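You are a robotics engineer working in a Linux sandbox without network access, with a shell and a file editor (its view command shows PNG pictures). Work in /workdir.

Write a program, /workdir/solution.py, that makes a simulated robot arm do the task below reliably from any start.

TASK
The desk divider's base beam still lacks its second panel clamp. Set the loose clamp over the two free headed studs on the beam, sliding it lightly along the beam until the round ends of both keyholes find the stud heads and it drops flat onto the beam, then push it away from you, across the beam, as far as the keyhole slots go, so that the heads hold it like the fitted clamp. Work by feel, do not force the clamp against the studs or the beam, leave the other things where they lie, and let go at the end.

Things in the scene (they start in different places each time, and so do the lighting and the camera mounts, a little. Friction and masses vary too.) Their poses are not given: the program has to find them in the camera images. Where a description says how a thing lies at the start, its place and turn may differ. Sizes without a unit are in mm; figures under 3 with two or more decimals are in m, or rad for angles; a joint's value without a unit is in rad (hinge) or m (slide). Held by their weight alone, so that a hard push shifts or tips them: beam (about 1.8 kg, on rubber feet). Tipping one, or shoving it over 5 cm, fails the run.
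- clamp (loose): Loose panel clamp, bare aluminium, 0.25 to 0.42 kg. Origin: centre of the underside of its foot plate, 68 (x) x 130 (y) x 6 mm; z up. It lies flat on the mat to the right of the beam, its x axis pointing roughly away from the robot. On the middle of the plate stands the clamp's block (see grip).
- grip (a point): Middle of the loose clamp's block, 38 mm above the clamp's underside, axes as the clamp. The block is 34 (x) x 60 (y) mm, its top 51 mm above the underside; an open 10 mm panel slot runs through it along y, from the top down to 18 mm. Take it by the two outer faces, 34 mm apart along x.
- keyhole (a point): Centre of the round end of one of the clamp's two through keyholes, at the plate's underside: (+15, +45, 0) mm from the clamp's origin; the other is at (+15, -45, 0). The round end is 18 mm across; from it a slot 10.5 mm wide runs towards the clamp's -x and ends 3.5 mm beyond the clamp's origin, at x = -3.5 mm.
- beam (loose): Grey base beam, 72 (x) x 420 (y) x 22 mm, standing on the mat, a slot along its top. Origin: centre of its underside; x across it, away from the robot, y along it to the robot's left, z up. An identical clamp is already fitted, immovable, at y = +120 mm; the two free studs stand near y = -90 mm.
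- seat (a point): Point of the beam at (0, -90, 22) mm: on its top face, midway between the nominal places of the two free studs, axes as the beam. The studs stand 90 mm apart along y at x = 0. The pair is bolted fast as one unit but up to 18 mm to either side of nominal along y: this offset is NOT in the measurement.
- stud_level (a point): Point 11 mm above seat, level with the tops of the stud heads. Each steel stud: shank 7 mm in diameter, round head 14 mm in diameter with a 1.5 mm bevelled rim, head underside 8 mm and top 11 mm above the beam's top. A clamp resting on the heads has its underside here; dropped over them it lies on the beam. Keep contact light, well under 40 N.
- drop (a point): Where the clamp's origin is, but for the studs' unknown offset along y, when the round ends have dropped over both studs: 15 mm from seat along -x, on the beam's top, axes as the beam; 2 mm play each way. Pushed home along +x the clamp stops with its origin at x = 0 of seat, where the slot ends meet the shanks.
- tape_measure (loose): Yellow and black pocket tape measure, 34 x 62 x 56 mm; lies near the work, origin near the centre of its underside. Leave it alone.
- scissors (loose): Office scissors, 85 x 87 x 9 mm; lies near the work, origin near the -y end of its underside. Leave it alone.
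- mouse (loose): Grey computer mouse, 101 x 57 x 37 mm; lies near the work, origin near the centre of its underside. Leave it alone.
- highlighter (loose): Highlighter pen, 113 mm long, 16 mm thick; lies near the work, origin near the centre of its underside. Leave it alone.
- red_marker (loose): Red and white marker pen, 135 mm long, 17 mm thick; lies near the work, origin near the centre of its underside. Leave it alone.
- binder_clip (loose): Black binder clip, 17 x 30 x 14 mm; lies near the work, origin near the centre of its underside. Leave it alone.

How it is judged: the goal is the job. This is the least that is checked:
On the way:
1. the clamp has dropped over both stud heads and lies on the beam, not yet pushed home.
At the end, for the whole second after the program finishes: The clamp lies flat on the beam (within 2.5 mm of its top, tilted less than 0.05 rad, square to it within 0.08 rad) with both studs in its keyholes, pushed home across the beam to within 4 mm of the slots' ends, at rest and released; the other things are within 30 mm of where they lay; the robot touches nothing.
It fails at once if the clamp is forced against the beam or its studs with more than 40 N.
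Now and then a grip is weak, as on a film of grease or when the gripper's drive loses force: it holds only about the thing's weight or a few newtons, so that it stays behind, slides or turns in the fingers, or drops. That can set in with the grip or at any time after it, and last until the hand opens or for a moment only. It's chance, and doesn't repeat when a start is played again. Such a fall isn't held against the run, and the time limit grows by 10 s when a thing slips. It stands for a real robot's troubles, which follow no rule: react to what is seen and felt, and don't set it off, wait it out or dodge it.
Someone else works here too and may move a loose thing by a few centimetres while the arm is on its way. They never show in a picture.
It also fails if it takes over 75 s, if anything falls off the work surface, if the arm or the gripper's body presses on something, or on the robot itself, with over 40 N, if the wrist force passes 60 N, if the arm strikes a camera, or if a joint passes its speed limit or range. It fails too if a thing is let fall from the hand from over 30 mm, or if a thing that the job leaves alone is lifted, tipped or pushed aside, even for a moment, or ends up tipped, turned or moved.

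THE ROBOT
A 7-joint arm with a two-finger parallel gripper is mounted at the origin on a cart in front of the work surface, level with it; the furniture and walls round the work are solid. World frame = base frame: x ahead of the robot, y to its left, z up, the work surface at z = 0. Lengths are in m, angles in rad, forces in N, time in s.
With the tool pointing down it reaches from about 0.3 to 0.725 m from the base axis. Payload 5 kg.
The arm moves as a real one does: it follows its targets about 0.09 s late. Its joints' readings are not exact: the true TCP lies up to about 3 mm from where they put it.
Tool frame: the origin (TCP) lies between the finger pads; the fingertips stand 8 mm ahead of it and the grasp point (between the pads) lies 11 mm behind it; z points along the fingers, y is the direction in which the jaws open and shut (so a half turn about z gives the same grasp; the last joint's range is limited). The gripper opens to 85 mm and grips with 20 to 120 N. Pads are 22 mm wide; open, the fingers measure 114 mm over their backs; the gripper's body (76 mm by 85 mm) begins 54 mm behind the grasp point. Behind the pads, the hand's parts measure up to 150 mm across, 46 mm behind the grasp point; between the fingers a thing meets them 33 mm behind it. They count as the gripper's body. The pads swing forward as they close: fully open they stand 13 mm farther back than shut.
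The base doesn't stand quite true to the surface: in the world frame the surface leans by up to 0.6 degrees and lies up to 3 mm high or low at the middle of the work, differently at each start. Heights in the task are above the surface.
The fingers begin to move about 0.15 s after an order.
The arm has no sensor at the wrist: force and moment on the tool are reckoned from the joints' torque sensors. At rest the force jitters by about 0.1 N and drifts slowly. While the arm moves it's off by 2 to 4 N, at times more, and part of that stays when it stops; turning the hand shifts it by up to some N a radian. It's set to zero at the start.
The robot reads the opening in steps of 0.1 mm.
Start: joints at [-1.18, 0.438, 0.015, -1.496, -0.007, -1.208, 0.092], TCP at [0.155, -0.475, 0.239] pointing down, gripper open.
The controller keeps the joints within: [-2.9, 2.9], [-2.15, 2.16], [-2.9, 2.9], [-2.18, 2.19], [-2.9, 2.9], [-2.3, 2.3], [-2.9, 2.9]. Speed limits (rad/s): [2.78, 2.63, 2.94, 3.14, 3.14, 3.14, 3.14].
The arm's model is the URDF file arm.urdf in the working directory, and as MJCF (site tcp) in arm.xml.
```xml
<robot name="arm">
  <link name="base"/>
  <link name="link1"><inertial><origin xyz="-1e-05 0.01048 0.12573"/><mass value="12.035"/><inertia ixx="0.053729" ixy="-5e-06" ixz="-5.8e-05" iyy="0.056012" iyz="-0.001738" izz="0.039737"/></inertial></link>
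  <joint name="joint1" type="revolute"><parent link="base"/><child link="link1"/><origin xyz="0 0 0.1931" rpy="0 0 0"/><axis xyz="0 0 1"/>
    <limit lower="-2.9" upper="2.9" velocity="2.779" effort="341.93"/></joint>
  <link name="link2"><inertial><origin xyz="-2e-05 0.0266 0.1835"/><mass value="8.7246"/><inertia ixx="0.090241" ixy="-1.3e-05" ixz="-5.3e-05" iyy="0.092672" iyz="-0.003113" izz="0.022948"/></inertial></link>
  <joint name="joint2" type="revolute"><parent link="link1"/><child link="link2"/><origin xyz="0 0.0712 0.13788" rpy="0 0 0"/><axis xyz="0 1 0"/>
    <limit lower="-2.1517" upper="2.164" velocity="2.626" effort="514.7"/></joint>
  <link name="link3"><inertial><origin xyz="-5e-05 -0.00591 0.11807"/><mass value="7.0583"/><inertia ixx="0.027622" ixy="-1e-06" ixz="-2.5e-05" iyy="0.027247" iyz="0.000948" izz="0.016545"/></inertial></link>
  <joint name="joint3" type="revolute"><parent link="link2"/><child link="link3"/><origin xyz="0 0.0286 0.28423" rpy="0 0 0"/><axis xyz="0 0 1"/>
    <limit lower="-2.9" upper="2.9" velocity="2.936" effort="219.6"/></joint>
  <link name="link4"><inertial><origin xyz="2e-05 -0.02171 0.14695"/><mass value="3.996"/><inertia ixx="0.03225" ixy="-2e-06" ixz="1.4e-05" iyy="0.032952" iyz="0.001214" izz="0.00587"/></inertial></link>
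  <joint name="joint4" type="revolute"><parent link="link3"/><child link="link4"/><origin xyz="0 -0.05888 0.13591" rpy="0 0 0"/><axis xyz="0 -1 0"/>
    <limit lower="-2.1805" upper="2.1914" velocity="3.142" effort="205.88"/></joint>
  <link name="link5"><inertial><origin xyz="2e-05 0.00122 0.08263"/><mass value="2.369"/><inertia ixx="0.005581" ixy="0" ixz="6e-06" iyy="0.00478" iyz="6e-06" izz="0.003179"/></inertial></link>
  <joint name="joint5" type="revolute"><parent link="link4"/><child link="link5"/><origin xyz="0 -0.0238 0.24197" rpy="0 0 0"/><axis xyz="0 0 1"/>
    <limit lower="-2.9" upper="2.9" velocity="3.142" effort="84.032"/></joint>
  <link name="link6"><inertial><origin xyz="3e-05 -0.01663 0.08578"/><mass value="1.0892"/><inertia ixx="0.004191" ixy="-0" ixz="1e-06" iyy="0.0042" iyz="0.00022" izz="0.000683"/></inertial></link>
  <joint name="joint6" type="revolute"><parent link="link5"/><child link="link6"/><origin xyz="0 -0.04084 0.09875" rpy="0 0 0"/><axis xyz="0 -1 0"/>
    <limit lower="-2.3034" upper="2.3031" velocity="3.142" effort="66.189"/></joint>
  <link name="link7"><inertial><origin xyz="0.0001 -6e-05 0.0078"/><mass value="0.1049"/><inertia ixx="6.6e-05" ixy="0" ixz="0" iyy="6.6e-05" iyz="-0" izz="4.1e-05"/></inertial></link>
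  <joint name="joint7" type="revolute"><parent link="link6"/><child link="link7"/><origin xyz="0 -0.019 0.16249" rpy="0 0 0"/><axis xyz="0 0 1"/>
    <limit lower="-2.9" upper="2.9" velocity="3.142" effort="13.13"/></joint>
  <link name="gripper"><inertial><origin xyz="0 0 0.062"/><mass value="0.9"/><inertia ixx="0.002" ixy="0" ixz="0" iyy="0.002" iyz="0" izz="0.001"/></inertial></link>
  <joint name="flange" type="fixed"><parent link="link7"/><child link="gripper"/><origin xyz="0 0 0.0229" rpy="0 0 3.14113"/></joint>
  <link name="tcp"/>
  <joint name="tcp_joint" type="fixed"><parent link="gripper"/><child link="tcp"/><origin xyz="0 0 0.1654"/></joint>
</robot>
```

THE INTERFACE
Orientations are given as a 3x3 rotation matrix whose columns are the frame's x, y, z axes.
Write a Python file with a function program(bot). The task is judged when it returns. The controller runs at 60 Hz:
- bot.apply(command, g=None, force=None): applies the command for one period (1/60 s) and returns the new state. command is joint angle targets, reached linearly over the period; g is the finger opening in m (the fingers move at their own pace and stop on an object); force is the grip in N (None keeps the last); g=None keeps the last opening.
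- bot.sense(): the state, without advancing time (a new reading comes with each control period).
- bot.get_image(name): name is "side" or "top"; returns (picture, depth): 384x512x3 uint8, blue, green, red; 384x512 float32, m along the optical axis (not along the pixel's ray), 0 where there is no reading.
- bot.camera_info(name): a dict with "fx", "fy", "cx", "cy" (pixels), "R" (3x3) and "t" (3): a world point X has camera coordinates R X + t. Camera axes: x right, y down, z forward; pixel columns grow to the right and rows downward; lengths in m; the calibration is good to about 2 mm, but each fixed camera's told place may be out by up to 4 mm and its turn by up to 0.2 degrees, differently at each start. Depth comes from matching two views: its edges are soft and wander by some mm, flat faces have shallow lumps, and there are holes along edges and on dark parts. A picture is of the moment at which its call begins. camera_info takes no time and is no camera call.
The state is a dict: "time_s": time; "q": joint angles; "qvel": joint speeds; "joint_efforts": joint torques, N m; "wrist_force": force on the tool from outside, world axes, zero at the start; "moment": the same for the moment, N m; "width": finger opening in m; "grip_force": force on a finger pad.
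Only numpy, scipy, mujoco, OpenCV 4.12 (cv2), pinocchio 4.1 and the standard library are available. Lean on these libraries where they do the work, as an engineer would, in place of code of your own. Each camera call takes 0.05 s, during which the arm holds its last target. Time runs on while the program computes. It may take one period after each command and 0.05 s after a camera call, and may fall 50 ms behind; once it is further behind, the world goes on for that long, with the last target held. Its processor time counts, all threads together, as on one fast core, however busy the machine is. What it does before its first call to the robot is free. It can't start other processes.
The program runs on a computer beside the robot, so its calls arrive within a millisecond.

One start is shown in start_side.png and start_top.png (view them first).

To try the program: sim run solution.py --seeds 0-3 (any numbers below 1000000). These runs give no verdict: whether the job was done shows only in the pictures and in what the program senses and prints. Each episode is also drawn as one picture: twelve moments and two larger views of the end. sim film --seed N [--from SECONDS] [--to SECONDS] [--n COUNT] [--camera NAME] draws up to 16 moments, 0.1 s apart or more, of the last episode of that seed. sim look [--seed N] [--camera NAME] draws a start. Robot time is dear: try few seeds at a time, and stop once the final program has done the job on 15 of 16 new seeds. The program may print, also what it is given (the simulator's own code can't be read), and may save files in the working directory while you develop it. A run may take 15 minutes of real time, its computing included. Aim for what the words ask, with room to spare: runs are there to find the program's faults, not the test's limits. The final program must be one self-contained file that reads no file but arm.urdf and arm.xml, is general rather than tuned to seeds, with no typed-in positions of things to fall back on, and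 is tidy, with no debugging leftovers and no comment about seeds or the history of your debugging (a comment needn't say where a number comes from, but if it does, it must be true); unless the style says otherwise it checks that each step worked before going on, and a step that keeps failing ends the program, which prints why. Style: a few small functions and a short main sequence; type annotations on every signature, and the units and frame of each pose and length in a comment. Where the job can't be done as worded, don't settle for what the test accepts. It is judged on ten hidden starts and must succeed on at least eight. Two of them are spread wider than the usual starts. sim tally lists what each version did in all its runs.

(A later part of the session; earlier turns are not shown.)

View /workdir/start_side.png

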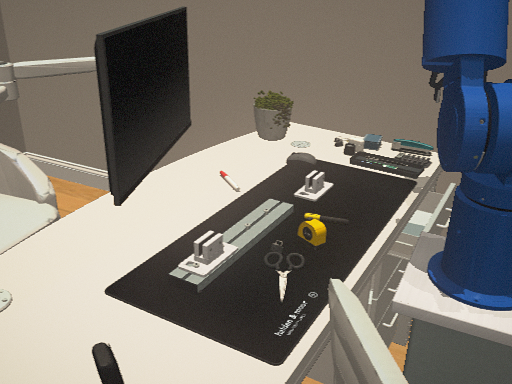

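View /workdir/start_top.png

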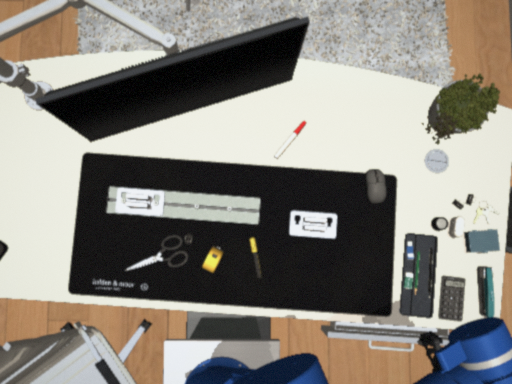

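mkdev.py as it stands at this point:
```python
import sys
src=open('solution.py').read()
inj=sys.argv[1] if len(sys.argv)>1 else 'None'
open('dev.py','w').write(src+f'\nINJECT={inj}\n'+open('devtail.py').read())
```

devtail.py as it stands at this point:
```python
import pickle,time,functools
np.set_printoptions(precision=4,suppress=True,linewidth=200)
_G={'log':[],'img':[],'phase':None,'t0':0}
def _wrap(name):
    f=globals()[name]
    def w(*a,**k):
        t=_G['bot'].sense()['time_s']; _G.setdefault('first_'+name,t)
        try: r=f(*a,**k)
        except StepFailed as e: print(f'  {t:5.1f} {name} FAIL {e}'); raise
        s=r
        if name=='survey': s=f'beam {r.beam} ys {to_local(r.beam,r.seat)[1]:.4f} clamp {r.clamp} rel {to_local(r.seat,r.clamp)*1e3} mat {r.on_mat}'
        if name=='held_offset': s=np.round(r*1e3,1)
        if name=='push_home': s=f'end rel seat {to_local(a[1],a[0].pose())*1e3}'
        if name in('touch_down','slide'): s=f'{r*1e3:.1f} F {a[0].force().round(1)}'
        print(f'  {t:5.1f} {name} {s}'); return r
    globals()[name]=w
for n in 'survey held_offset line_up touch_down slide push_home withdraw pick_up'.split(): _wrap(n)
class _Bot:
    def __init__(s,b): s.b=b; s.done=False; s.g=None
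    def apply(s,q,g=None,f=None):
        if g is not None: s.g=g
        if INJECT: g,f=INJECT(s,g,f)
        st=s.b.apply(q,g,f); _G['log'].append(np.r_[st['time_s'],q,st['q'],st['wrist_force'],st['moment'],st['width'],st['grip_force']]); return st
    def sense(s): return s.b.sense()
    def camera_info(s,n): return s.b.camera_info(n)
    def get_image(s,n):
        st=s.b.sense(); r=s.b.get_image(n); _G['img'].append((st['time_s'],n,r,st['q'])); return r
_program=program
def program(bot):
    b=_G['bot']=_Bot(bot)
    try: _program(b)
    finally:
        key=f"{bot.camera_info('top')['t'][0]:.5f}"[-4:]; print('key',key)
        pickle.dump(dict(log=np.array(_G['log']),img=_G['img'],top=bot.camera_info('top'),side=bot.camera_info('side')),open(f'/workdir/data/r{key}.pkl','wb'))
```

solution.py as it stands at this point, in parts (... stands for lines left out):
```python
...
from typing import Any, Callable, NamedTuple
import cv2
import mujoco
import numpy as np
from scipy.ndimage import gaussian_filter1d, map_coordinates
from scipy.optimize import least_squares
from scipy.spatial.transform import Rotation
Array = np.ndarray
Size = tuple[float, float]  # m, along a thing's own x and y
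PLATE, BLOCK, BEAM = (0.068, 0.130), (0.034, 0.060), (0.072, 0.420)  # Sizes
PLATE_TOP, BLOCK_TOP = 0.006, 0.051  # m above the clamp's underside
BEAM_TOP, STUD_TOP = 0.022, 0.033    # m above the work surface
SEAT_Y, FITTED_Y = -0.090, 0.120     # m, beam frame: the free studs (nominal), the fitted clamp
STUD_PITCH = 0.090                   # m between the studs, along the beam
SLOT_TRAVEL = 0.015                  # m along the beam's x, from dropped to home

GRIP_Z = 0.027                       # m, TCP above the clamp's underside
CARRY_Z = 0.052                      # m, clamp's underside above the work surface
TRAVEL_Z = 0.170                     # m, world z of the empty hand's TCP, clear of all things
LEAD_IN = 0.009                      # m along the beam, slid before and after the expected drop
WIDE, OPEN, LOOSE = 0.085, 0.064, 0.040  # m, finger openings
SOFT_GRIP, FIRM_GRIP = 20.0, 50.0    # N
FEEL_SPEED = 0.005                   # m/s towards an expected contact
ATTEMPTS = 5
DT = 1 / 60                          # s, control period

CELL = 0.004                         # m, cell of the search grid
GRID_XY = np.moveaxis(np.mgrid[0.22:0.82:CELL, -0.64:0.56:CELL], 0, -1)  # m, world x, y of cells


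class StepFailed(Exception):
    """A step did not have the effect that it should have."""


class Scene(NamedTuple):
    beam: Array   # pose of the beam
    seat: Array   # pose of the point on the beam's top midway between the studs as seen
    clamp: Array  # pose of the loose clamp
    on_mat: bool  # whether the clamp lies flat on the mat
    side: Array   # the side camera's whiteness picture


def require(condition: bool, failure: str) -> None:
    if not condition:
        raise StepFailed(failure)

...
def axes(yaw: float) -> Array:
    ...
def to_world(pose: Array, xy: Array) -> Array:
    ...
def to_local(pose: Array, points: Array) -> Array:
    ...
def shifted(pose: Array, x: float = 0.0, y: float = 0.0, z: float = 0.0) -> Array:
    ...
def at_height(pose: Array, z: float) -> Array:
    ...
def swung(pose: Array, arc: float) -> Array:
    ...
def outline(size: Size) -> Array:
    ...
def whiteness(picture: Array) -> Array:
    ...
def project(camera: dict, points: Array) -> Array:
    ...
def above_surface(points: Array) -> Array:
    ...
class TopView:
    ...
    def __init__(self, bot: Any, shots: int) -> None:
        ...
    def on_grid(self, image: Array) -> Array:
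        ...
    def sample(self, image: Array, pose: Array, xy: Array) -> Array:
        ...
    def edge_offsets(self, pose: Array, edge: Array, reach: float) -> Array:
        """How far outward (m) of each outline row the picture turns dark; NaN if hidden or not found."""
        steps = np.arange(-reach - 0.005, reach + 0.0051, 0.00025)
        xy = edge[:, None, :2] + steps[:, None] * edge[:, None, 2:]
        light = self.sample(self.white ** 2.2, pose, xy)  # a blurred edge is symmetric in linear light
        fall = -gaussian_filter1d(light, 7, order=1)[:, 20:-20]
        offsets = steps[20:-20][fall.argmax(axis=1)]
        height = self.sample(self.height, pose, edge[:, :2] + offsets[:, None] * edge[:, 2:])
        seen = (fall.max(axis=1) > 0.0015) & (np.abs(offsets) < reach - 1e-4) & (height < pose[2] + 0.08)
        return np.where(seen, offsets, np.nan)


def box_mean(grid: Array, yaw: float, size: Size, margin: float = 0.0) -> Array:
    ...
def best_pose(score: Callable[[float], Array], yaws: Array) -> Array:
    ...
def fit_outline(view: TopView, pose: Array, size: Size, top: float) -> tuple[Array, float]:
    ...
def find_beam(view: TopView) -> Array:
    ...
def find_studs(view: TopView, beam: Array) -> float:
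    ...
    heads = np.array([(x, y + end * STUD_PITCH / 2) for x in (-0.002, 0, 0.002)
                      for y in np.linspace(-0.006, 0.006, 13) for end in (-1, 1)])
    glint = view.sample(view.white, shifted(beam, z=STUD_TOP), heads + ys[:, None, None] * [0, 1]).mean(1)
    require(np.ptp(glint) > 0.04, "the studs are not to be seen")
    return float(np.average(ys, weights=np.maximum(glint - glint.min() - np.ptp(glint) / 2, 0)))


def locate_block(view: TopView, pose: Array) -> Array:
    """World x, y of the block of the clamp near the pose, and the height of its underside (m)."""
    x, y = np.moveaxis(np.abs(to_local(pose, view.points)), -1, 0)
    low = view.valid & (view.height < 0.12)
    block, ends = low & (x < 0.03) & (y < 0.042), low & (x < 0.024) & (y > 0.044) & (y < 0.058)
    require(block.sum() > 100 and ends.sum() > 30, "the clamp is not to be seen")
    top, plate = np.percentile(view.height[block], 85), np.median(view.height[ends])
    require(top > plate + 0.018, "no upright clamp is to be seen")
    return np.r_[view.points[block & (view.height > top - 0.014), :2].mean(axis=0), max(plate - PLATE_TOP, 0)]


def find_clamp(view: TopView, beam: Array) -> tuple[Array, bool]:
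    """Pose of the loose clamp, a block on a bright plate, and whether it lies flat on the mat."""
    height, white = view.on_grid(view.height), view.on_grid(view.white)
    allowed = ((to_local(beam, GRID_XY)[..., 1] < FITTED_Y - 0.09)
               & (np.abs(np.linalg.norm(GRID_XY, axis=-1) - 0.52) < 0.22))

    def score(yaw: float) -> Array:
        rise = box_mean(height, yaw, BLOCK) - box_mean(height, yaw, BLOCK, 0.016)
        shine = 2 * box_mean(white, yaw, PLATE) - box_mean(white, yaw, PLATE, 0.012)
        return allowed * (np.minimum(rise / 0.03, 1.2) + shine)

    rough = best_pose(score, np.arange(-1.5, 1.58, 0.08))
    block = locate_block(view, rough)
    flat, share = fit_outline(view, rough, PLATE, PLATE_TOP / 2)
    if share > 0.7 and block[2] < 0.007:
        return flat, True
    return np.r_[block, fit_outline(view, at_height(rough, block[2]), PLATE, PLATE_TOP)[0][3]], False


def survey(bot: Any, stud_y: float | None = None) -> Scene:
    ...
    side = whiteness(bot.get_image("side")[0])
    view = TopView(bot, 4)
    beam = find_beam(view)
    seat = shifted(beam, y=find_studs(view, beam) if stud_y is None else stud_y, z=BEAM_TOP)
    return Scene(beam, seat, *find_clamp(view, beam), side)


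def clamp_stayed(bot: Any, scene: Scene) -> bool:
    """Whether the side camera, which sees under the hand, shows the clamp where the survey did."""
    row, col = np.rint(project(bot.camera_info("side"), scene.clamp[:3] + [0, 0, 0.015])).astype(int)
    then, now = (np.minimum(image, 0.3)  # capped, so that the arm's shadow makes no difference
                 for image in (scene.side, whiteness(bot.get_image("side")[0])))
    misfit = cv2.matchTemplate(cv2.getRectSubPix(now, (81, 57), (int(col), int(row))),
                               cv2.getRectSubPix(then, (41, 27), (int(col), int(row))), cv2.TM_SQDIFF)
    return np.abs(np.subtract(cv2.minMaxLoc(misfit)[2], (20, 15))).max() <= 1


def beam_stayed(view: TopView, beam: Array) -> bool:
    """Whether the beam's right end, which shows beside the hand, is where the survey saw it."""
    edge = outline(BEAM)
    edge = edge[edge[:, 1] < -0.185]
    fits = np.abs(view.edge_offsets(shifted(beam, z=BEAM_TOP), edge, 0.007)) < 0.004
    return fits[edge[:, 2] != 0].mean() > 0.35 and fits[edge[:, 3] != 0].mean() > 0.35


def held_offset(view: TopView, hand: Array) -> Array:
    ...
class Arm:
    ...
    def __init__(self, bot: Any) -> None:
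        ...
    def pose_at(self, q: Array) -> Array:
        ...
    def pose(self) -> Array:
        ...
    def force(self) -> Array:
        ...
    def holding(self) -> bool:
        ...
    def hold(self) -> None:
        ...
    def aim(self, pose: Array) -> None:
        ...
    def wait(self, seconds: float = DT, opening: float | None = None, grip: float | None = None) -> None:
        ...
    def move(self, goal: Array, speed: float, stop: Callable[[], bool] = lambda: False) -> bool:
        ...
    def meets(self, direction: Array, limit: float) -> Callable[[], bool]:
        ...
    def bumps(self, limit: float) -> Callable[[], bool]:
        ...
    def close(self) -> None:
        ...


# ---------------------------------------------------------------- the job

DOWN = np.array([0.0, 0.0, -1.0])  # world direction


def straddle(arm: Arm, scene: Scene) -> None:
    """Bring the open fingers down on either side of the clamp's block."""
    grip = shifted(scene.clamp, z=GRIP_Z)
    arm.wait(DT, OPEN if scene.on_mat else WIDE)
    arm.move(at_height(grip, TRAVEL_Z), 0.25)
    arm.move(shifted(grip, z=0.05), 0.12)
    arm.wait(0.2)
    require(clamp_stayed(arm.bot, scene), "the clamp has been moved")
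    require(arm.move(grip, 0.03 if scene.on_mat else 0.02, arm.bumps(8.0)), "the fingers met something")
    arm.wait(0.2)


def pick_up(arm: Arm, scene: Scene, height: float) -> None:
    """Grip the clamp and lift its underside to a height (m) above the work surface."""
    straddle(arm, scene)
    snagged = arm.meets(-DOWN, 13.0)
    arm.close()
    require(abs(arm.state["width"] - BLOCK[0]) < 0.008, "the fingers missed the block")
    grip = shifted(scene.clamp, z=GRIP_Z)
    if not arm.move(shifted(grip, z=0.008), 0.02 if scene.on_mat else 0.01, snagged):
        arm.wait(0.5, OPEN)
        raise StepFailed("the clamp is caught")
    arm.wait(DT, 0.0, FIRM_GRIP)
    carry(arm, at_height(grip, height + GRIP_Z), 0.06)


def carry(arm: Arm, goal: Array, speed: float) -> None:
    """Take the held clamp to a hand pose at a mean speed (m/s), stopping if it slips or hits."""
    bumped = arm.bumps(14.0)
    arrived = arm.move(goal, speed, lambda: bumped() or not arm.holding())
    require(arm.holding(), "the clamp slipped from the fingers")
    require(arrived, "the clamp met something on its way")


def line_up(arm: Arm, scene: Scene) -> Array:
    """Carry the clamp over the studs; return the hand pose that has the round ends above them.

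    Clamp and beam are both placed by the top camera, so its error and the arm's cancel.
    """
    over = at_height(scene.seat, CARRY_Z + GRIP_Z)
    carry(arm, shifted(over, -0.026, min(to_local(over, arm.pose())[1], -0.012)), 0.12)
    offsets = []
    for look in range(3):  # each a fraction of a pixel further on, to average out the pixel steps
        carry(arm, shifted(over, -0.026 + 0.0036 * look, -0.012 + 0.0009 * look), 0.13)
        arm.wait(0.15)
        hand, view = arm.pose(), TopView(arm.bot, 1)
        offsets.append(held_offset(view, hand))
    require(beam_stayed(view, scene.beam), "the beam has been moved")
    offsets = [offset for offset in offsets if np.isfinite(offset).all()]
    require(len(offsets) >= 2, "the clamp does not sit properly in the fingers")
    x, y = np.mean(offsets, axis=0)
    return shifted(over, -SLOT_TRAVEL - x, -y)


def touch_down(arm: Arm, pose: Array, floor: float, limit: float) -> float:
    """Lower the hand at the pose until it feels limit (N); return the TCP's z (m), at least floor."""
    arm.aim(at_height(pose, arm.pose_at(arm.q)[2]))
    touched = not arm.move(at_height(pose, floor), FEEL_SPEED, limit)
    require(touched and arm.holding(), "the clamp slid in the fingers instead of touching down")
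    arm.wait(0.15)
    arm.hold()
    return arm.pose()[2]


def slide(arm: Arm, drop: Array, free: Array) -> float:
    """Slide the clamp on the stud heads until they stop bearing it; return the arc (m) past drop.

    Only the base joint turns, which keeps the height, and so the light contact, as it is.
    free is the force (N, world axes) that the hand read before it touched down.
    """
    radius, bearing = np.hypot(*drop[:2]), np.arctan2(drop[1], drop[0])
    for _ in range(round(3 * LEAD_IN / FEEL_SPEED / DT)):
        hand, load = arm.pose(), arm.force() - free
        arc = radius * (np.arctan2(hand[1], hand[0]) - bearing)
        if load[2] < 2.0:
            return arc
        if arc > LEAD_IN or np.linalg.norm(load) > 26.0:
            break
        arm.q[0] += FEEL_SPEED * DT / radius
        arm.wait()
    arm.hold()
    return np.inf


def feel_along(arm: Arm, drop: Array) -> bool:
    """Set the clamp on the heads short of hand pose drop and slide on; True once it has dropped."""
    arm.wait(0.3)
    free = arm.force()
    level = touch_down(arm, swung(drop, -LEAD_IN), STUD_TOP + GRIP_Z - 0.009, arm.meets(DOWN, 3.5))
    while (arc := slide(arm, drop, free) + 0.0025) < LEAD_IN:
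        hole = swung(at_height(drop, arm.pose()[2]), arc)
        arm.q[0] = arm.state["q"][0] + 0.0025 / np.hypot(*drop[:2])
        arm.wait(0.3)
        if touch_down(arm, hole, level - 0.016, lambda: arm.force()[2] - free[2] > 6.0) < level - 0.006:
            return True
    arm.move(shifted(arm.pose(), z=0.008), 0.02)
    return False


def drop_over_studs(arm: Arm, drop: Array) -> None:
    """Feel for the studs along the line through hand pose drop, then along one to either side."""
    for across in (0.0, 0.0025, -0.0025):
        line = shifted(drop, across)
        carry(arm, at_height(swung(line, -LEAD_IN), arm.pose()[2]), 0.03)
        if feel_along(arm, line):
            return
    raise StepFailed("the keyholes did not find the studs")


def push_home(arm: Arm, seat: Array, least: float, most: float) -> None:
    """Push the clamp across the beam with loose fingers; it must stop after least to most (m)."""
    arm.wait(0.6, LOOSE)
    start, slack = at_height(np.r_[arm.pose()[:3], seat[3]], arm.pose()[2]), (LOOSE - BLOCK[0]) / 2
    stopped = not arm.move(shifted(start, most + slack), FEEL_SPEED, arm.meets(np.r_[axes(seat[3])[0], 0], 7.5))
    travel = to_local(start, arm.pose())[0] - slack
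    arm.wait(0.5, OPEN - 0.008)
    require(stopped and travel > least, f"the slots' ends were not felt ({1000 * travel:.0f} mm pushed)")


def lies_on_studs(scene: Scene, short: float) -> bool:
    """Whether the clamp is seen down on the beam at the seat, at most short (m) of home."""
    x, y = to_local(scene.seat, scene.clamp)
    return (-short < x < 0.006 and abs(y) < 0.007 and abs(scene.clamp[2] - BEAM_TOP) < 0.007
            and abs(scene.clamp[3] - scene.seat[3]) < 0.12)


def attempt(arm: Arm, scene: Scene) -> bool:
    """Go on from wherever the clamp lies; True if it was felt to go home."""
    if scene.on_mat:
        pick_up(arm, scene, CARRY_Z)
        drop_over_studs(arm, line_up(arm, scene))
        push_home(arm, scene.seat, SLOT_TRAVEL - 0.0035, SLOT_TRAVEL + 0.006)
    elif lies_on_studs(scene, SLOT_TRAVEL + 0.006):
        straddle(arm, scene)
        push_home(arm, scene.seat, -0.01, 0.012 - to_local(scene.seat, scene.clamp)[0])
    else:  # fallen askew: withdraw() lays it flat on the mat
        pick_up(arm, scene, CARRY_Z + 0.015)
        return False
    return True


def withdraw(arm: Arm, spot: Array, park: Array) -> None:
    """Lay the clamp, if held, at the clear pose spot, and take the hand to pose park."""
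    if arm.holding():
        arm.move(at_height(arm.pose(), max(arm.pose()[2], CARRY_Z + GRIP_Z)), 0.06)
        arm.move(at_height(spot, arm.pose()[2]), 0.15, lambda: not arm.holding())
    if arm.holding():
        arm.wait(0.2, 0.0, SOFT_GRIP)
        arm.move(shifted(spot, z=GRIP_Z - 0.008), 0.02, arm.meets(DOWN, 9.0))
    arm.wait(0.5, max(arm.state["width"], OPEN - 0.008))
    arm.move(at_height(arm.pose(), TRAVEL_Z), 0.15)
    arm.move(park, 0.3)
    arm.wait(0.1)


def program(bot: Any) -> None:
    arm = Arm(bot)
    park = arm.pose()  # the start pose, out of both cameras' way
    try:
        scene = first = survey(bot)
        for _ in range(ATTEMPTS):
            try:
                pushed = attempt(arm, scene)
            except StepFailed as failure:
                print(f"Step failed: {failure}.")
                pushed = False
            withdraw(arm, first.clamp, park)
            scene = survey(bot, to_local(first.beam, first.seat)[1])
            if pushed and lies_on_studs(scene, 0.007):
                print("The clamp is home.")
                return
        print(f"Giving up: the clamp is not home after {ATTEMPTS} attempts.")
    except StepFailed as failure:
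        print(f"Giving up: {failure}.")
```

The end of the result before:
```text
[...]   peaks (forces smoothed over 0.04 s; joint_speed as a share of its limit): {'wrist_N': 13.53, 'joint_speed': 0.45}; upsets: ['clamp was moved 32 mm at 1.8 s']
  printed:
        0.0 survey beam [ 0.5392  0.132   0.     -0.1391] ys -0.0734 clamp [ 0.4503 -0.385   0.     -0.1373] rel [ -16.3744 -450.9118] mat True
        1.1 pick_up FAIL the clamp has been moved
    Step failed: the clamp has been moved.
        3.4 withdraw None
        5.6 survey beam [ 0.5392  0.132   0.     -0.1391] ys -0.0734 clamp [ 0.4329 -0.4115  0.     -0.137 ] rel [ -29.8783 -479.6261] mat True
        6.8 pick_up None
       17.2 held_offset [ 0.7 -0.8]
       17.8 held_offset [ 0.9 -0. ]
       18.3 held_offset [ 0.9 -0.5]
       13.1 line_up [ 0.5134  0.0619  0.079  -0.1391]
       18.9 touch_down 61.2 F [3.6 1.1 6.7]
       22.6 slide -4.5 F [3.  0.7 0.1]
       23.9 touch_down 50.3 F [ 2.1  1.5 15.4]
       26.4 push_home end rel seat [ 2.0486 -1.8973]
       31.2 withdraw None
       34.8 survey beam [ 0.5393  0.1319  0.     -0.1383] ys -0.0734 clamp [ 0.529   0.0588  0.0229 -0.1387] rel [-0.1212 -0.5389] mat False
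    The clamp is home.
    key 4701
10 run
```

```bash
cd /workdir; cat > t3.py <<'E'
from solution import *
import pickle,glob
np.set_printoptions(precision=1,suppress=True)
class B:
    def __init__(s,ims,d): s.ims=list(ims); s.d=d
    def get_image(s,n): return s.ims.pop(0)
    def camera_info(s,n): return s.d[n]
class F:
    def sense(s): return {'q':np.zeros(7)}
arm=Arm(F()); T=[]
for f in sorted(glob.glob('data/r*')):
    d=pickle.load(open(f,'rb')); I=[i for i in d['img'] if i[1]=='top'][-7:-4]; out=[]
    for t,n,im,q in I:
        v=TopView(B([im],d),1); h=arm.pose_at(q); pl=shifted(h,z=PLATE_TOP-GRIP_Z); pl=shifted(pl,*held_offset(v,h)) if np.isfinite(held_offset(v,h)).all() else pl
        xy=np.moveaxis(np.mgrid[-.018:.0181:.003,-.056:-.043:.003],0,-1)
        z=v.sample(v.height,pl,xy); out.append((np.percentile(z,[25,50,75])-pl[2])*1e3)
    print(f,h[1].round(3),*out)
    r,c=project(d['top'],pl[:3]).astype(int); zz=cv2.applyColorMap(np.clip(v.height/.12*255,0,255).astype('u1'),cv2.COLORMAP_TURBO)
    T.append(cv2.resize(np.vstack([a[r-30:r+30,c-10:c+60] for a in(im[0],zz)]),None,fx=4,fy=4,interpolation=0))
cv2.imwrite('a.png',np.vstack([np.hstack(T[:7]),np.hstack(T[7:14])]))
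E
python3 t3.py
```

View /workdir/a.png

```text
data/r4701.pkl 0.053 [-19.5  -7.6   1.7] [-20.4  -9.    0.4] [-22.5  -9.5   0.9]
data/r4788.pkl 0.067 [-23.1 -12.4  -4.4] [-24.  -11.1  -5.4] [-21.3 -14.3  -4.2]
data/r5267.pkl 0.071 [-15.9  -9.1  -3.6] [-15.5  -7.9  -5.1] [-10.1  -5.6  -2.6]
data/r5332.pkl 0.023 [-22.4 -11.6  -3.2] [-16.3  -7.6  -2.6] [-21.6 -11.4  -1.8]
data/r5538.pkl 0.01 [-15.2  -9.1  -3.7] [-22.5 -12.7  -7.7] [-21.3 -13.3  -6. ]
data/r5615.pkl -0.025 [-14.9  -5.1   2. ] [-15.8  -8.9  -0.4] [-18.3  -6.4  -0.2]
data/r5630.pkl 0.066 [-20.6 -12.   -8.6] [-23.1 -15.7 -11.2] [-21.2 -14.8 -10.8]
data/r5794.pkl -0.056 [-58.    0.3  19. ] [-60.4  -5.3  26. ] [-57.7  -1.3  12.9]
data/r6075.pkl 0.03 [-17.2  -6.4   1.6] [-22.4  -9.2  -3.4] [-24.5 -12.7  -4.1]
data/r6616.pkl -0.009 [-20.8 -11.6   0.5] [-21.   -9.3   0.8] [-20.7  -9.3  -2. ]
data/r6965.pkl 0.093 [-19.5 -11.4  -4.9] [-21.1 -16.1  -6.7] [-19.7 -13.   -5.3]
data/r7837.pkl -0.03 [-23.3 -14.8  -3.4] [-22.2  -7.8  -2.5] [-17.4  -6.2  -2.4]
data/r8362.pkl -0.095 [-57.2   1.1   7.3] [ 1.4  7.9 31.6] [-57.7   3.5  10.8]
data/r8420.pkl -0.02 [-42.7 -10.9   3.1] [-19.   -4.8   3.4] [-45.3  -6.8   0.9]
```

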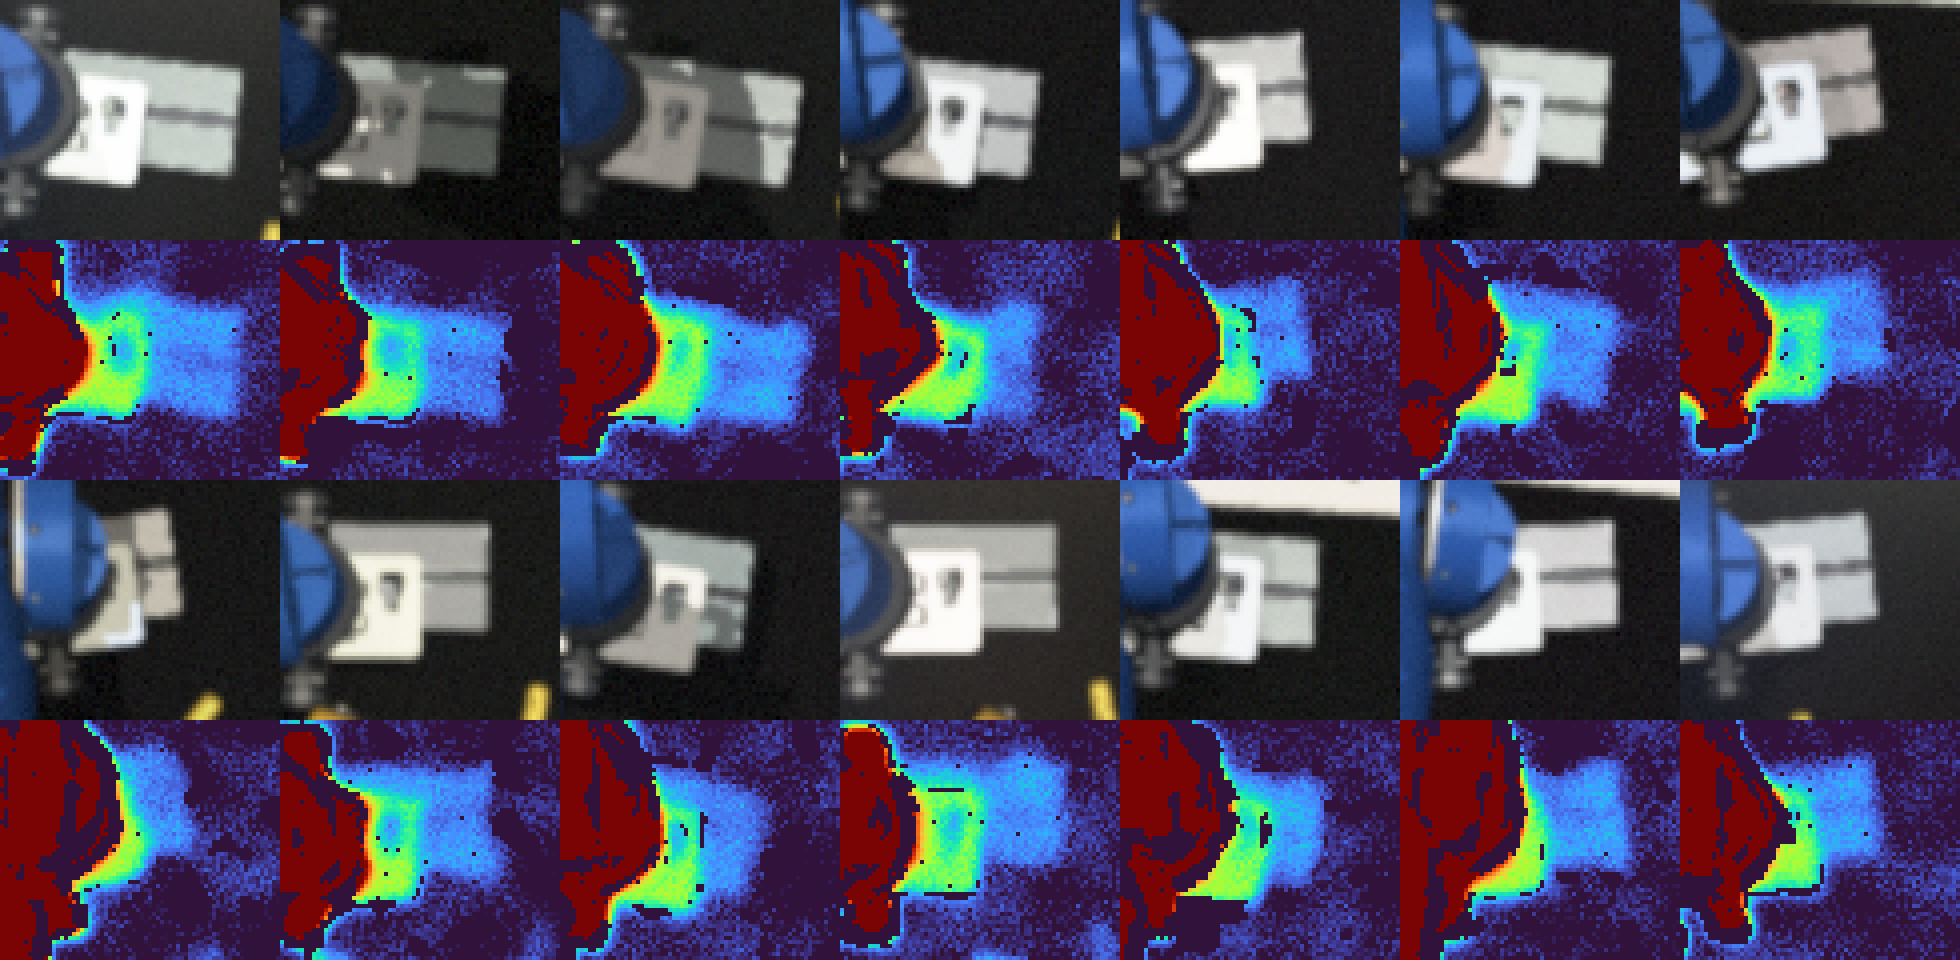

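```bash
cd /workdir; python3 - <<'E'
s=open('solution.py').read()
def rep(a,b):
    global s
    assert s.count(a)==1,(a,s.count(a)); s=s.replace(a,b)
def block(a,b,new):
    global s
    i=s.index(a); j=s.index(b,i) if b else len(s); s=s[:i]+new+s[j:]
rep("""CARRY_Z = 0.052                      # m, clamp's underside above the work surface
""","""CARRY_Z, HOVER_Z = 0.068, 0.052      # m, clamp's underside above the surface: over mat, over beam
""")
rep("ATTEMPTS = 5\n","ATTEMPTS = 5\nLAST_LOOK = 68.0                     # s, after which there is no time for a closing survey\n")
rep("""    on_mat: bool  # whether the clamp lies flat on the mat
""","""    level: bool   # whether both ends of the clamp lie equally high
""")
rep("""        offsets = steps[20:-20]""","""        fall *= np.where(light[:, 40:] < 0.12 * light[:, :-40], 1.0, 0.1)  # the mat before mere shadow
        offsets = steps[20:-20]""")
rep("fall.max(axis=1) > 0.0015","fall.max(axis=1) > 0.0004")
block("def locate_block(","def find_clamp(",'''def locate_block(view: TopView, pose: Array) -> tuple[Array, bool]:
    """For the clamp near the pose: its block's world x, y and underside's height (m); is it level?"""
    x, y = np.moveaxis(to_local(pose, view.points), -1, 0)
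    strip = view.valid & (view.height < 0.12) & (np.abs(x) < 0.028)
    block, left, right = (strip & (np.abs(y - middle) < half)
                          for middle, half in ((0, 0.042), (0.051, 0.007), (-0.051, 0.007)))
    require(min(block.sum(), left.sum(), right.sum()) > 15, "the clamp is not to be seen")
    top, ends = np.percentile(view.height[block], 85), [np.median(view.height[e]) for e in (left, right)]
    require(top > np.mean(ends) + 0.018, "no upright clamp is to be seen")
    xy = view.points[block & (view.height > top - 0.014), :2].mean(axis=0)
    return np.r_[xy, max(np.mean(ends) - PLATE_TOP, 0)], np.ptp(ends) < 0.011


''')
rep("and whether it lies flat on the mat.","and whether it lies level.")
rep("""    allowed = ((to_local(beam, GRID_XY)[..., 1] < FITTED_Y - 0.09)
               & (np.abs(np.linalg.norm(GRID_XY, axis=-1) - 0.52) < 0.22))
""","""    from_fitted = to_local(shifted(beam, y=FITTED_Y), GRID_XY)
    allowed = ((from_fitted[..., 1] < 0) & (np.linalg.norm(from_fitted, axis=-1) > 0.07)
               & (np.abs(np.linalg.norm(GRID_XY, axis=-1) - 0.52) < 0.22))  # and within reach
""")
rep("block = locate_block(view, rough)","block, level = locate_block(view, rough)")
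rep("if share > 0.7 and block[2] < 0.007:","if share > 0.7 and block[2] < 0.007:  # flat on the mat")
rep("PLATE, PLATE_TOP)[0][3]], False","PLATE, PLATE_TOP)[0][3]], level")
block("def clamp_stayed(","def beam_stayed(",'''def clamp_stayed(bot: Any, scene: Scene) -> bool:
    """Whether the side camera, which sees under the hand, shows the clamp where the survey did."""
    row, col = np.rint(project(bot.camera_info("side"), scene.clamp[:3] + [0, 0, 0.015]))
    logs = [np.log(image + 0.1) for image in (scene.side, whiteness(bot.get_image("side")[0]))]
    then, now = (log - cv2.GaussianBlur(log, (0, 0), 3) for log in logs)  # detail that survives shade
    match = cv2.matchTemplate(cv2.getRectSubPix(now, (81, 57), (col, row)),
                              cv2.getRectSubPix(then, (41, 27), (col, row)), cv2.TM_CCOEFF_NORMED)
    return np.abs(np.subtract(cv2.minMaxLoc(match)[3], (20, 15))).max() <= 1


''')
block("def straddle(",None,'''def straddle(arm: Arm, scene: Scene) -> None:
    """Bring the open fingers down on either side of the clamp's block."""
    grip, on_mat = shifted(scene.clamp, z=GRIP_Z), scene.clamp[2] == 0
    arm.wait(DT, OPEN if on_mat else WIDE)
    arm.move(at_height(grip, TRAVEL_Z), 0.25)
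    arm.move(shifted(grip, z=0.05), 0.12)
    arm.wait(0.2)
    require(clamp_stayed(arm.bot, scene), "the clamp has been moved")
    require(arm.move(grip, 0.03 if on_mat else 0.02, arm.bumps(8.0)), "the fingers met something")
    arm.wait(0.2)


def carry(arm: Arm, goal: Array, speed: float) -> None:
    """Take the held clamp to a hand pose at a mean speed (m/s), stopping if it slips or hits."""
    bumped = arm.bumps(14.0)
    arrived = arm.move(goal, speed, lambda: bumped() or not arm.holding())
    require(arm.holding(), "the clamp slipped from the fingers")
    require(arrived, "the clamp met something on its way")


def pick_up(arm: Arm, scene: Scene) -> None:
    """Grip the clamp and lift it to carrying height."""
    straddle(arm, scene)
    grip, caught = shifted(scene.clamp, z=GRIP_Z), arm.meets(-DOWN, 13.0)
    arm.close()
    require(abs(arm.state["width"] - BLOCK[0]) < 0.012, "the fingers missed the block")
    if not arm.move(shifted(grip, z=0.010), 0.015, caught):
        arm.wait(0.5, OPEN)
        raise StepFailed("the clamp is caught")
    arm.wait(0.25, 0.0, FIRM_GRIP)
    carry(arm, at_height(grip, CARRY_Z + GRIP_Z), 0.07)


def line_up(arm: Arm, scene: Scene) -> Array:
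    """Carry the clamp over the studs; return the hand pose that has the round ends above them.

    Clamp and beam are both placed by the top camera, so its error and the arm's cancel.
    """
    over = at_height(scene.seat, HOVER_Z + GRIP_Z)
    camera = arm.bot.camera_info("top")
    camera_y = to_local(over, -camera["t"] @ camera["R"])[1]
    look = shifted(over, -0.026, np.clip(camera_y + 0.02, -0.015, 0.04))  # right of the camera the wrist hides it
    carry(arm, shifted(look, y=min(to_local(look, arm.pose())[1], 0), z=CARRY_Z - HOVER_Z), 0.14)
    offsets = []
    for k in range(3):  # each look a fraction of a pixel further on, to average out the pixel steps
        carry(arm, shifted(look, 0.0036 * k, 0.0009 * k), 0.14)
        arm.wait(0.15)
        hand, view = arm.pose(), TopView(arm.bot, 1)
        offsets.append(held_offset(view, hand))
    require(beam_stayed(view, scene.beam), "the beam has been moved")
    require(np.isfinite(offsets).any(axis=0).all(), "the clamp does not sit properly in the fingers")
    x, y = np.nanmean(offsets, axis=0)
    return shifted(over, -SLOT_TRAVEL - x, -y)


def touch_down(arm: Arm, goal: Array, felt: Callable[[], bool]) -> bool:
    """Lower the hand slowly along the vertical through pose goal; True if felt() stopped it."""
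    arm.aim(at_height(goal, arm.pose_at(arm.q)[2]))
    touched = not arm.move(goal, FEEL_SPEED, lambda: felt() or not arm.holding())
    arm.wait(0.15)
    arm.hold()
    require(arm.holding(), "the clamp slipped from the fingers")
    return touched


def land_on_heads(arm: Arm, pose: Array) -> Array:
    """Set the clamp on the stud heads below a hand pose; return the force (N, world) felt before."""
    carry(arm, pose, 0.04)
    arm.wait(0.3)
    free = arm.force()
    if not touch_down(arm, at_height(pose, STUD_TOP + GRIP_Z - 0.010), arm.meets(DOWN, 3.5)):
        arm.wait(0.4, LOOSE)  # the fingers slid down the block: take hold afresh before lifting it
        arm.move(shifted(arm.pose(), z=0.010), 0.02)
        arm.close()
        raise StepFailed("the stud heads were not felt")
    return free


def slide(arm: Arm, drop: Array, free: Array) -> float:
    """Slide the clamp on the heads until they stop bearing it; return the arc (m) past pose drop.

    Only the base joint turns, which keeps the height, and so the light contact, as it is.
    free is the force (N, world axes) felt out of contact. Returns infinity if nothing gives way.
    """
    radius, bearing = np.hypot(*drop[:2]), np.arctan2(drop[1], drop[0])
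    for _ in range(round(3 * LEAD_IN / FEEL_SPEED / DT)):
        hand, load = arm.pose(), arm.force() - free
        arc = radius * (np.arctan2(hand[1], hand[0]) - bearing)
        if load[2] < 2.0:
            arm.q[0] = arm.state["q"][0] + BEVEL_TO_MIDDLE / radius
            arm.wait(0.3)
            return arc + BEVEL_TO_MIDDLE
        if arc > LEAD_IN or np.linalg.norm(load) > 26.0:
            break
        arm.q[0] += FEEL_SPEED * DT / radius
        arm.wait()
    arm.hold()
    return np.inf


def drop_over_studs(arm: Arm, drop: Array) -> None:
    """Feel for the studs along the line through hand pose drop, then along one to either side."""
    for across in (0.0, 0.0025, -0.0025):
        line = at_height(shifted(drop, across), arm.pose()[2])
        free = land_on_heads(arm, swung(line, -LEAD_IN))
        heads = arm.pose()[2]
        while (arc := slide(arm, line, free)) < LEAD_IN:
            touch_down(arm, at_height(swung(line, arc), heads - 0.015), lambda: (arm.force() - free)[2] > 6.0)
            if arm.pose()[2] < heads - 0.006:
                return
        arm.move(at_height(arm.pose(), heads + 0.007), 0.015)
    raise StepFailed("the keyholes did not find the studs")


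def push_home(arm: Arm, seat: Array, least: float, most: float) -> None:
    """Push the clamp across the beam; it must come to a stop after least to most (m).

    The fingers are loose, so the clamp lies flat by its own weight and the arm cannot cock it.
    """
    arm.wait(0.6, LOOSE)
    start, slack = np.r_[arm.pose()[:3], seat[3]], (LOOSE - BLOCK[0]) / 2
    at_end = arm.meets(np.r_[axes(seat[3])[0], 0], 7.5)
    stopped = not arm.move(shifted(start, most + slack), 1.3 * FEEL_SPEED, at_end)
    travel = to_local(start, arm.pose())[0] - slack
    arm.wait(0.3, RELEASE)
    require(stopped and travel > least, f"the slots' ends were not felt ({1000 * travel:.0f} mm pushed)")


def lies_on_studs(scene: Scene, short: float) -> bool:
    """Whether the clamp is seen down on the beam at the seat, at most short (m) of home."""
    x, y = to_local(scene.seat, scene.clamp)
    return (-short < x < 0.007 and abs(y) < 0.007 and abs(scene.clamp[2] - BEAM_TOP) < 0.007
            and abs(scene.clamp[3] - scene.seat[3]) < 0.12)


def fit_clamp(arm: Arm, scene: Scene) -> None:
    """Fit the clamp from wherever it lies, until it is felt to be home."""
    if lies_on_studs(scene, SLOT_TRAVEL + 0.005):
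        straddle(arm, scene)
        push_home(arm, scene.seat, -0.01, 0.012 - to_local(scene.seat, scene.clamp)[0])
        return
    pick_up(arm, scene)
    require(scene.level, "the clamp lay aslant and must be laid flat first")
    drop_over_studs(arm, line_up(arm, scene))
    push_home(arm, scene.seat, SLOT_TRAVEL - 0.0035, SLOT_TRAVEL + 0.006)


def let_go(arm: Arm, spot: Array) -> None:
    """Lay the clamp, if still held, on the mat at the clear pose spot; open and raise the hand."""
    if arm.holding():
        arm.wait(DT, 0.0, FIRM_GRIP)
        arm.move(at_height(arm.pose(), CARRY_Z + GRIP_Z), 0.04)
        arm.move(shifted(spot, z=CARRY_Z + GRIP_Z), 0.16, lambda: not arm.holding())
    if arm.holding():
        arm.wait(0.2, 0.0, SOFT_GRIP)
        landed = arm.meets(DOWN, 9.0)
        arm.move(shifted(spot, z=GRIP_Z + 0.015), 0.035, landed)
        arm.move(shifted(spot, z=GRIP_Z - 0.010), 2 * FEEL_SPEED, landed)
    arm.wait(0.4, max(arm.state["width"], RELEASE))
    arm.move(at_height(arm.pose(), TRAVEL_Z), 0.15)


def attempt(arm: Arm, scene: Scene, spot: Array) -> bool:
    """One try, ending with the hand empty and raised; True if the clamp was felt to go home."""
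    try:
        fit_clamp(arm, scene)
        pushed = True
    except StepFailed as failure:
        print(f"Step failed: {failure}.")
        pushed = False
    let_go(arm, spot)
    return pushed


def program(bot: Any) -> None:
    arm = Arm(bot)
    park = arm.pose()  # the start pose, out of both cameras' way
    try:
        scene = first = survey(bot)
        for _ in range(ATTEMPTS):
            pushed = attempt(arm, scene, first.clamp)
            if pushed and arm.state["time_s"] > LAST_LOOK:
                print("The clamp is home by feel; no time is left to look.")
                return
            arm.move(park, 0.3)
            scene = survey(bot, to_local(first.beam, first.seat)[1])
            if pushed and lies_on_studs(scene, 0.007):
                print("The clamp is home.")
                return
        print(f"Giving up: the clamp is not home after {ATTEMPTS} attempts.")
    except StepFailed as failure:
        print(f"Giving up: {failure}.")
''')
rep("WIDE, OPEN, LOOSE = 0.085, 0.064, 0.040  # m, finger openings","BEVEL_TO_MIDDLE = 0.0025             # m along the beam, from a head's bevel giving way to the drop\nWIDE, OPEN, RELEASE, LOOSE = 0.085, 0.064, 0.056, 0.040  # m, finger openings")
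open('solution.py','w').write(s)
t=open('devtail.py').read().replace("mat {r.on_mat}","level {r.level}").replace("withdraw pick_up","let_go pick_up land_on_heads").replace("if name in('touch_down','slide'): s=f'{r*1e3:.1f} F {a[0].force().round(1)}'","if name in('touch_down','slide'): s=f'{r*1e3:.1f} z {a[0].pose()[2]*1e3:.1f} F {a[0].force().round(1)}'")
open('devtail.py','w').write(t)
E
cat > t3.py <<'E'
import solution
from solution import *
import pickle,glob
np.set_printoptions(precision=1,suppress=True)
class B:
    def __init__(s,ims,d): s.ims=list(ims); s.d=d
    def get_image(s,n): return s.ims.pop(0)
    def camera_info(s,n): return s.d[n]
class F:
    def sense(s): return {'q':np.zeros(7)}
arm=Arm(F())
mm=cv2.minMaxLoc
def spy(m):
    r=mm(m); m2=m.copy(); m2[14:17,19:22]=-1; print('   match centre %.2f other %.2f'%(m[14:17,19:22].max(),m2.max()),end=''); return r
cv2.minMaxLoc=spy
for f in sorted(glob.glob('data/r*')):
    d=pickle.load(open(f,'rb')); I=d['img']; b=B([i[2] for i in I],d); s=survey(b); print(f,clamp_stayed(b,s),end=' ')
    if len(I)>14: s=survey(b); print(clamp_stayed(b,s),end=' ')
    print()
    for t,n,im,q in I[-8:-5]:
        v=TopView(b,1); print(held_offset(v,arm.pose_at(q))*1e3,beam_stayed(v,s.beam),end='')
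    e=survey(b,to_local(s.beam,s.seat)[1]); print(' end',to_local(e.seat,e.clamp)*1e3,(e.clamp[2:]-[.022,e.seat[3]])*1e3,e.level,lies_on_studs(e,.007))
E
python3 t3.py
```

```text
   match centre 0.14 other 0.51data/r4701.pkl False    match centre 0.92 other 0.53True 
[ 0.7 -0.8] True[ 0.9 -0. ] True[ 0.9 -0.5] True end [-0.1 -0.4] [ 0.9 -0.4] True True
   match centre -0.07 other 0.77data/r4788.pkl False    match centre 0.97 other 0.66True 
[3.2 1.5] True[3.5 1.2] True[3.  0.7] True end [-0.7 -2.3] [-1.2  1.8] True True
   match centre 0.87 other 0.65data/r5267.pkl True 
[3.1 1.5] True[2.9 1.2] True[3.  1.2] True end [-1.  -0.5] [2.1 1.1] True True
   match centre 0.23 other 0.78data/r5332.pkl False    match centre 0.94 other 0.52True 
[4.7 1.2] True[4.7 1. ] True[4.9 1. ] True end [ 0.7 -0. ] [ 0.5 -0.7] True True
   match centre 0.33 other 0.62data/r5538.pkl False    match centre 0.79 other 0.49True 
[-1.3 -0.8] True[-1.3 -0.8] True[-1.6 -0.8] True end [-0.2 -0.9] [-0.  -0.7] True True
   match centre 0.89 other 0.60data/r5615.pkl True 
[-4.8 -4. ] True[-5.  -4.3] True[-4.6 -4.3] True end [ 2.4 -0.6] [1.3 0.9] True True
   match centre 0.89 other 0.58data/r5630.pkl True 
[-1.6  0.5] True[-1.5  0.7] True[-1.8  0.2] True end [-0.6  0.3] [0.6 1.5] True True
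   match centre 0.38 other 0.74data/r5794.pkl False    match centre 0.80 other 0.53True 
[-1.6  1.7] True[-1.6  1.7] True[-1.8  1.5] True end [1.7 1. ] [1.5 0.3] True True
   match centre 0.90 other 0.47data/r6075.pkl True 
[-2.8 -0.3] True[-2.8 -0.3] True[-2.5 -0.8] True end [-1.9  1.3] [-0.6 -0.4] True True
   match centre 0.98 other 0.68data/r6616.pkl True 
[-5.5 -4.5] True[-5.5 -4.8] True[-5.5 -4.8] True end [-1.9 -2.5] [1.2 0.9] True True
   match centre 0.88 other 0.61data/r6965.pkl True 
[-0.4 -0.8] True[ 0.2 -0.3] True[-0.5 -1. ] True end [0.8 0.1] [2.  3.1] True True
   match centre 0.81 other 0.47data/r7837.pkl True 
[0.7 0.5] True[1.  0.5] True[0.9 0.2] True end [-0.3 -2.9] [ 2.3 -2.7] True True
   match centre 0.94 other 0.59data/r8362.pkl True 
[-0.8 -0.8] True[-0.8 -0.8] True[-0.6 -0.8] True end [0.3 0.5] [ 2.3 -0.7] True True
   match centre 0.93 other 0.64data/r8420.pkl True 
[0.1 0.7] True[0.2 1. ] True[-0.   0.2] True end [-2.2  0.5] [ 0.9 -0.3] True True
```

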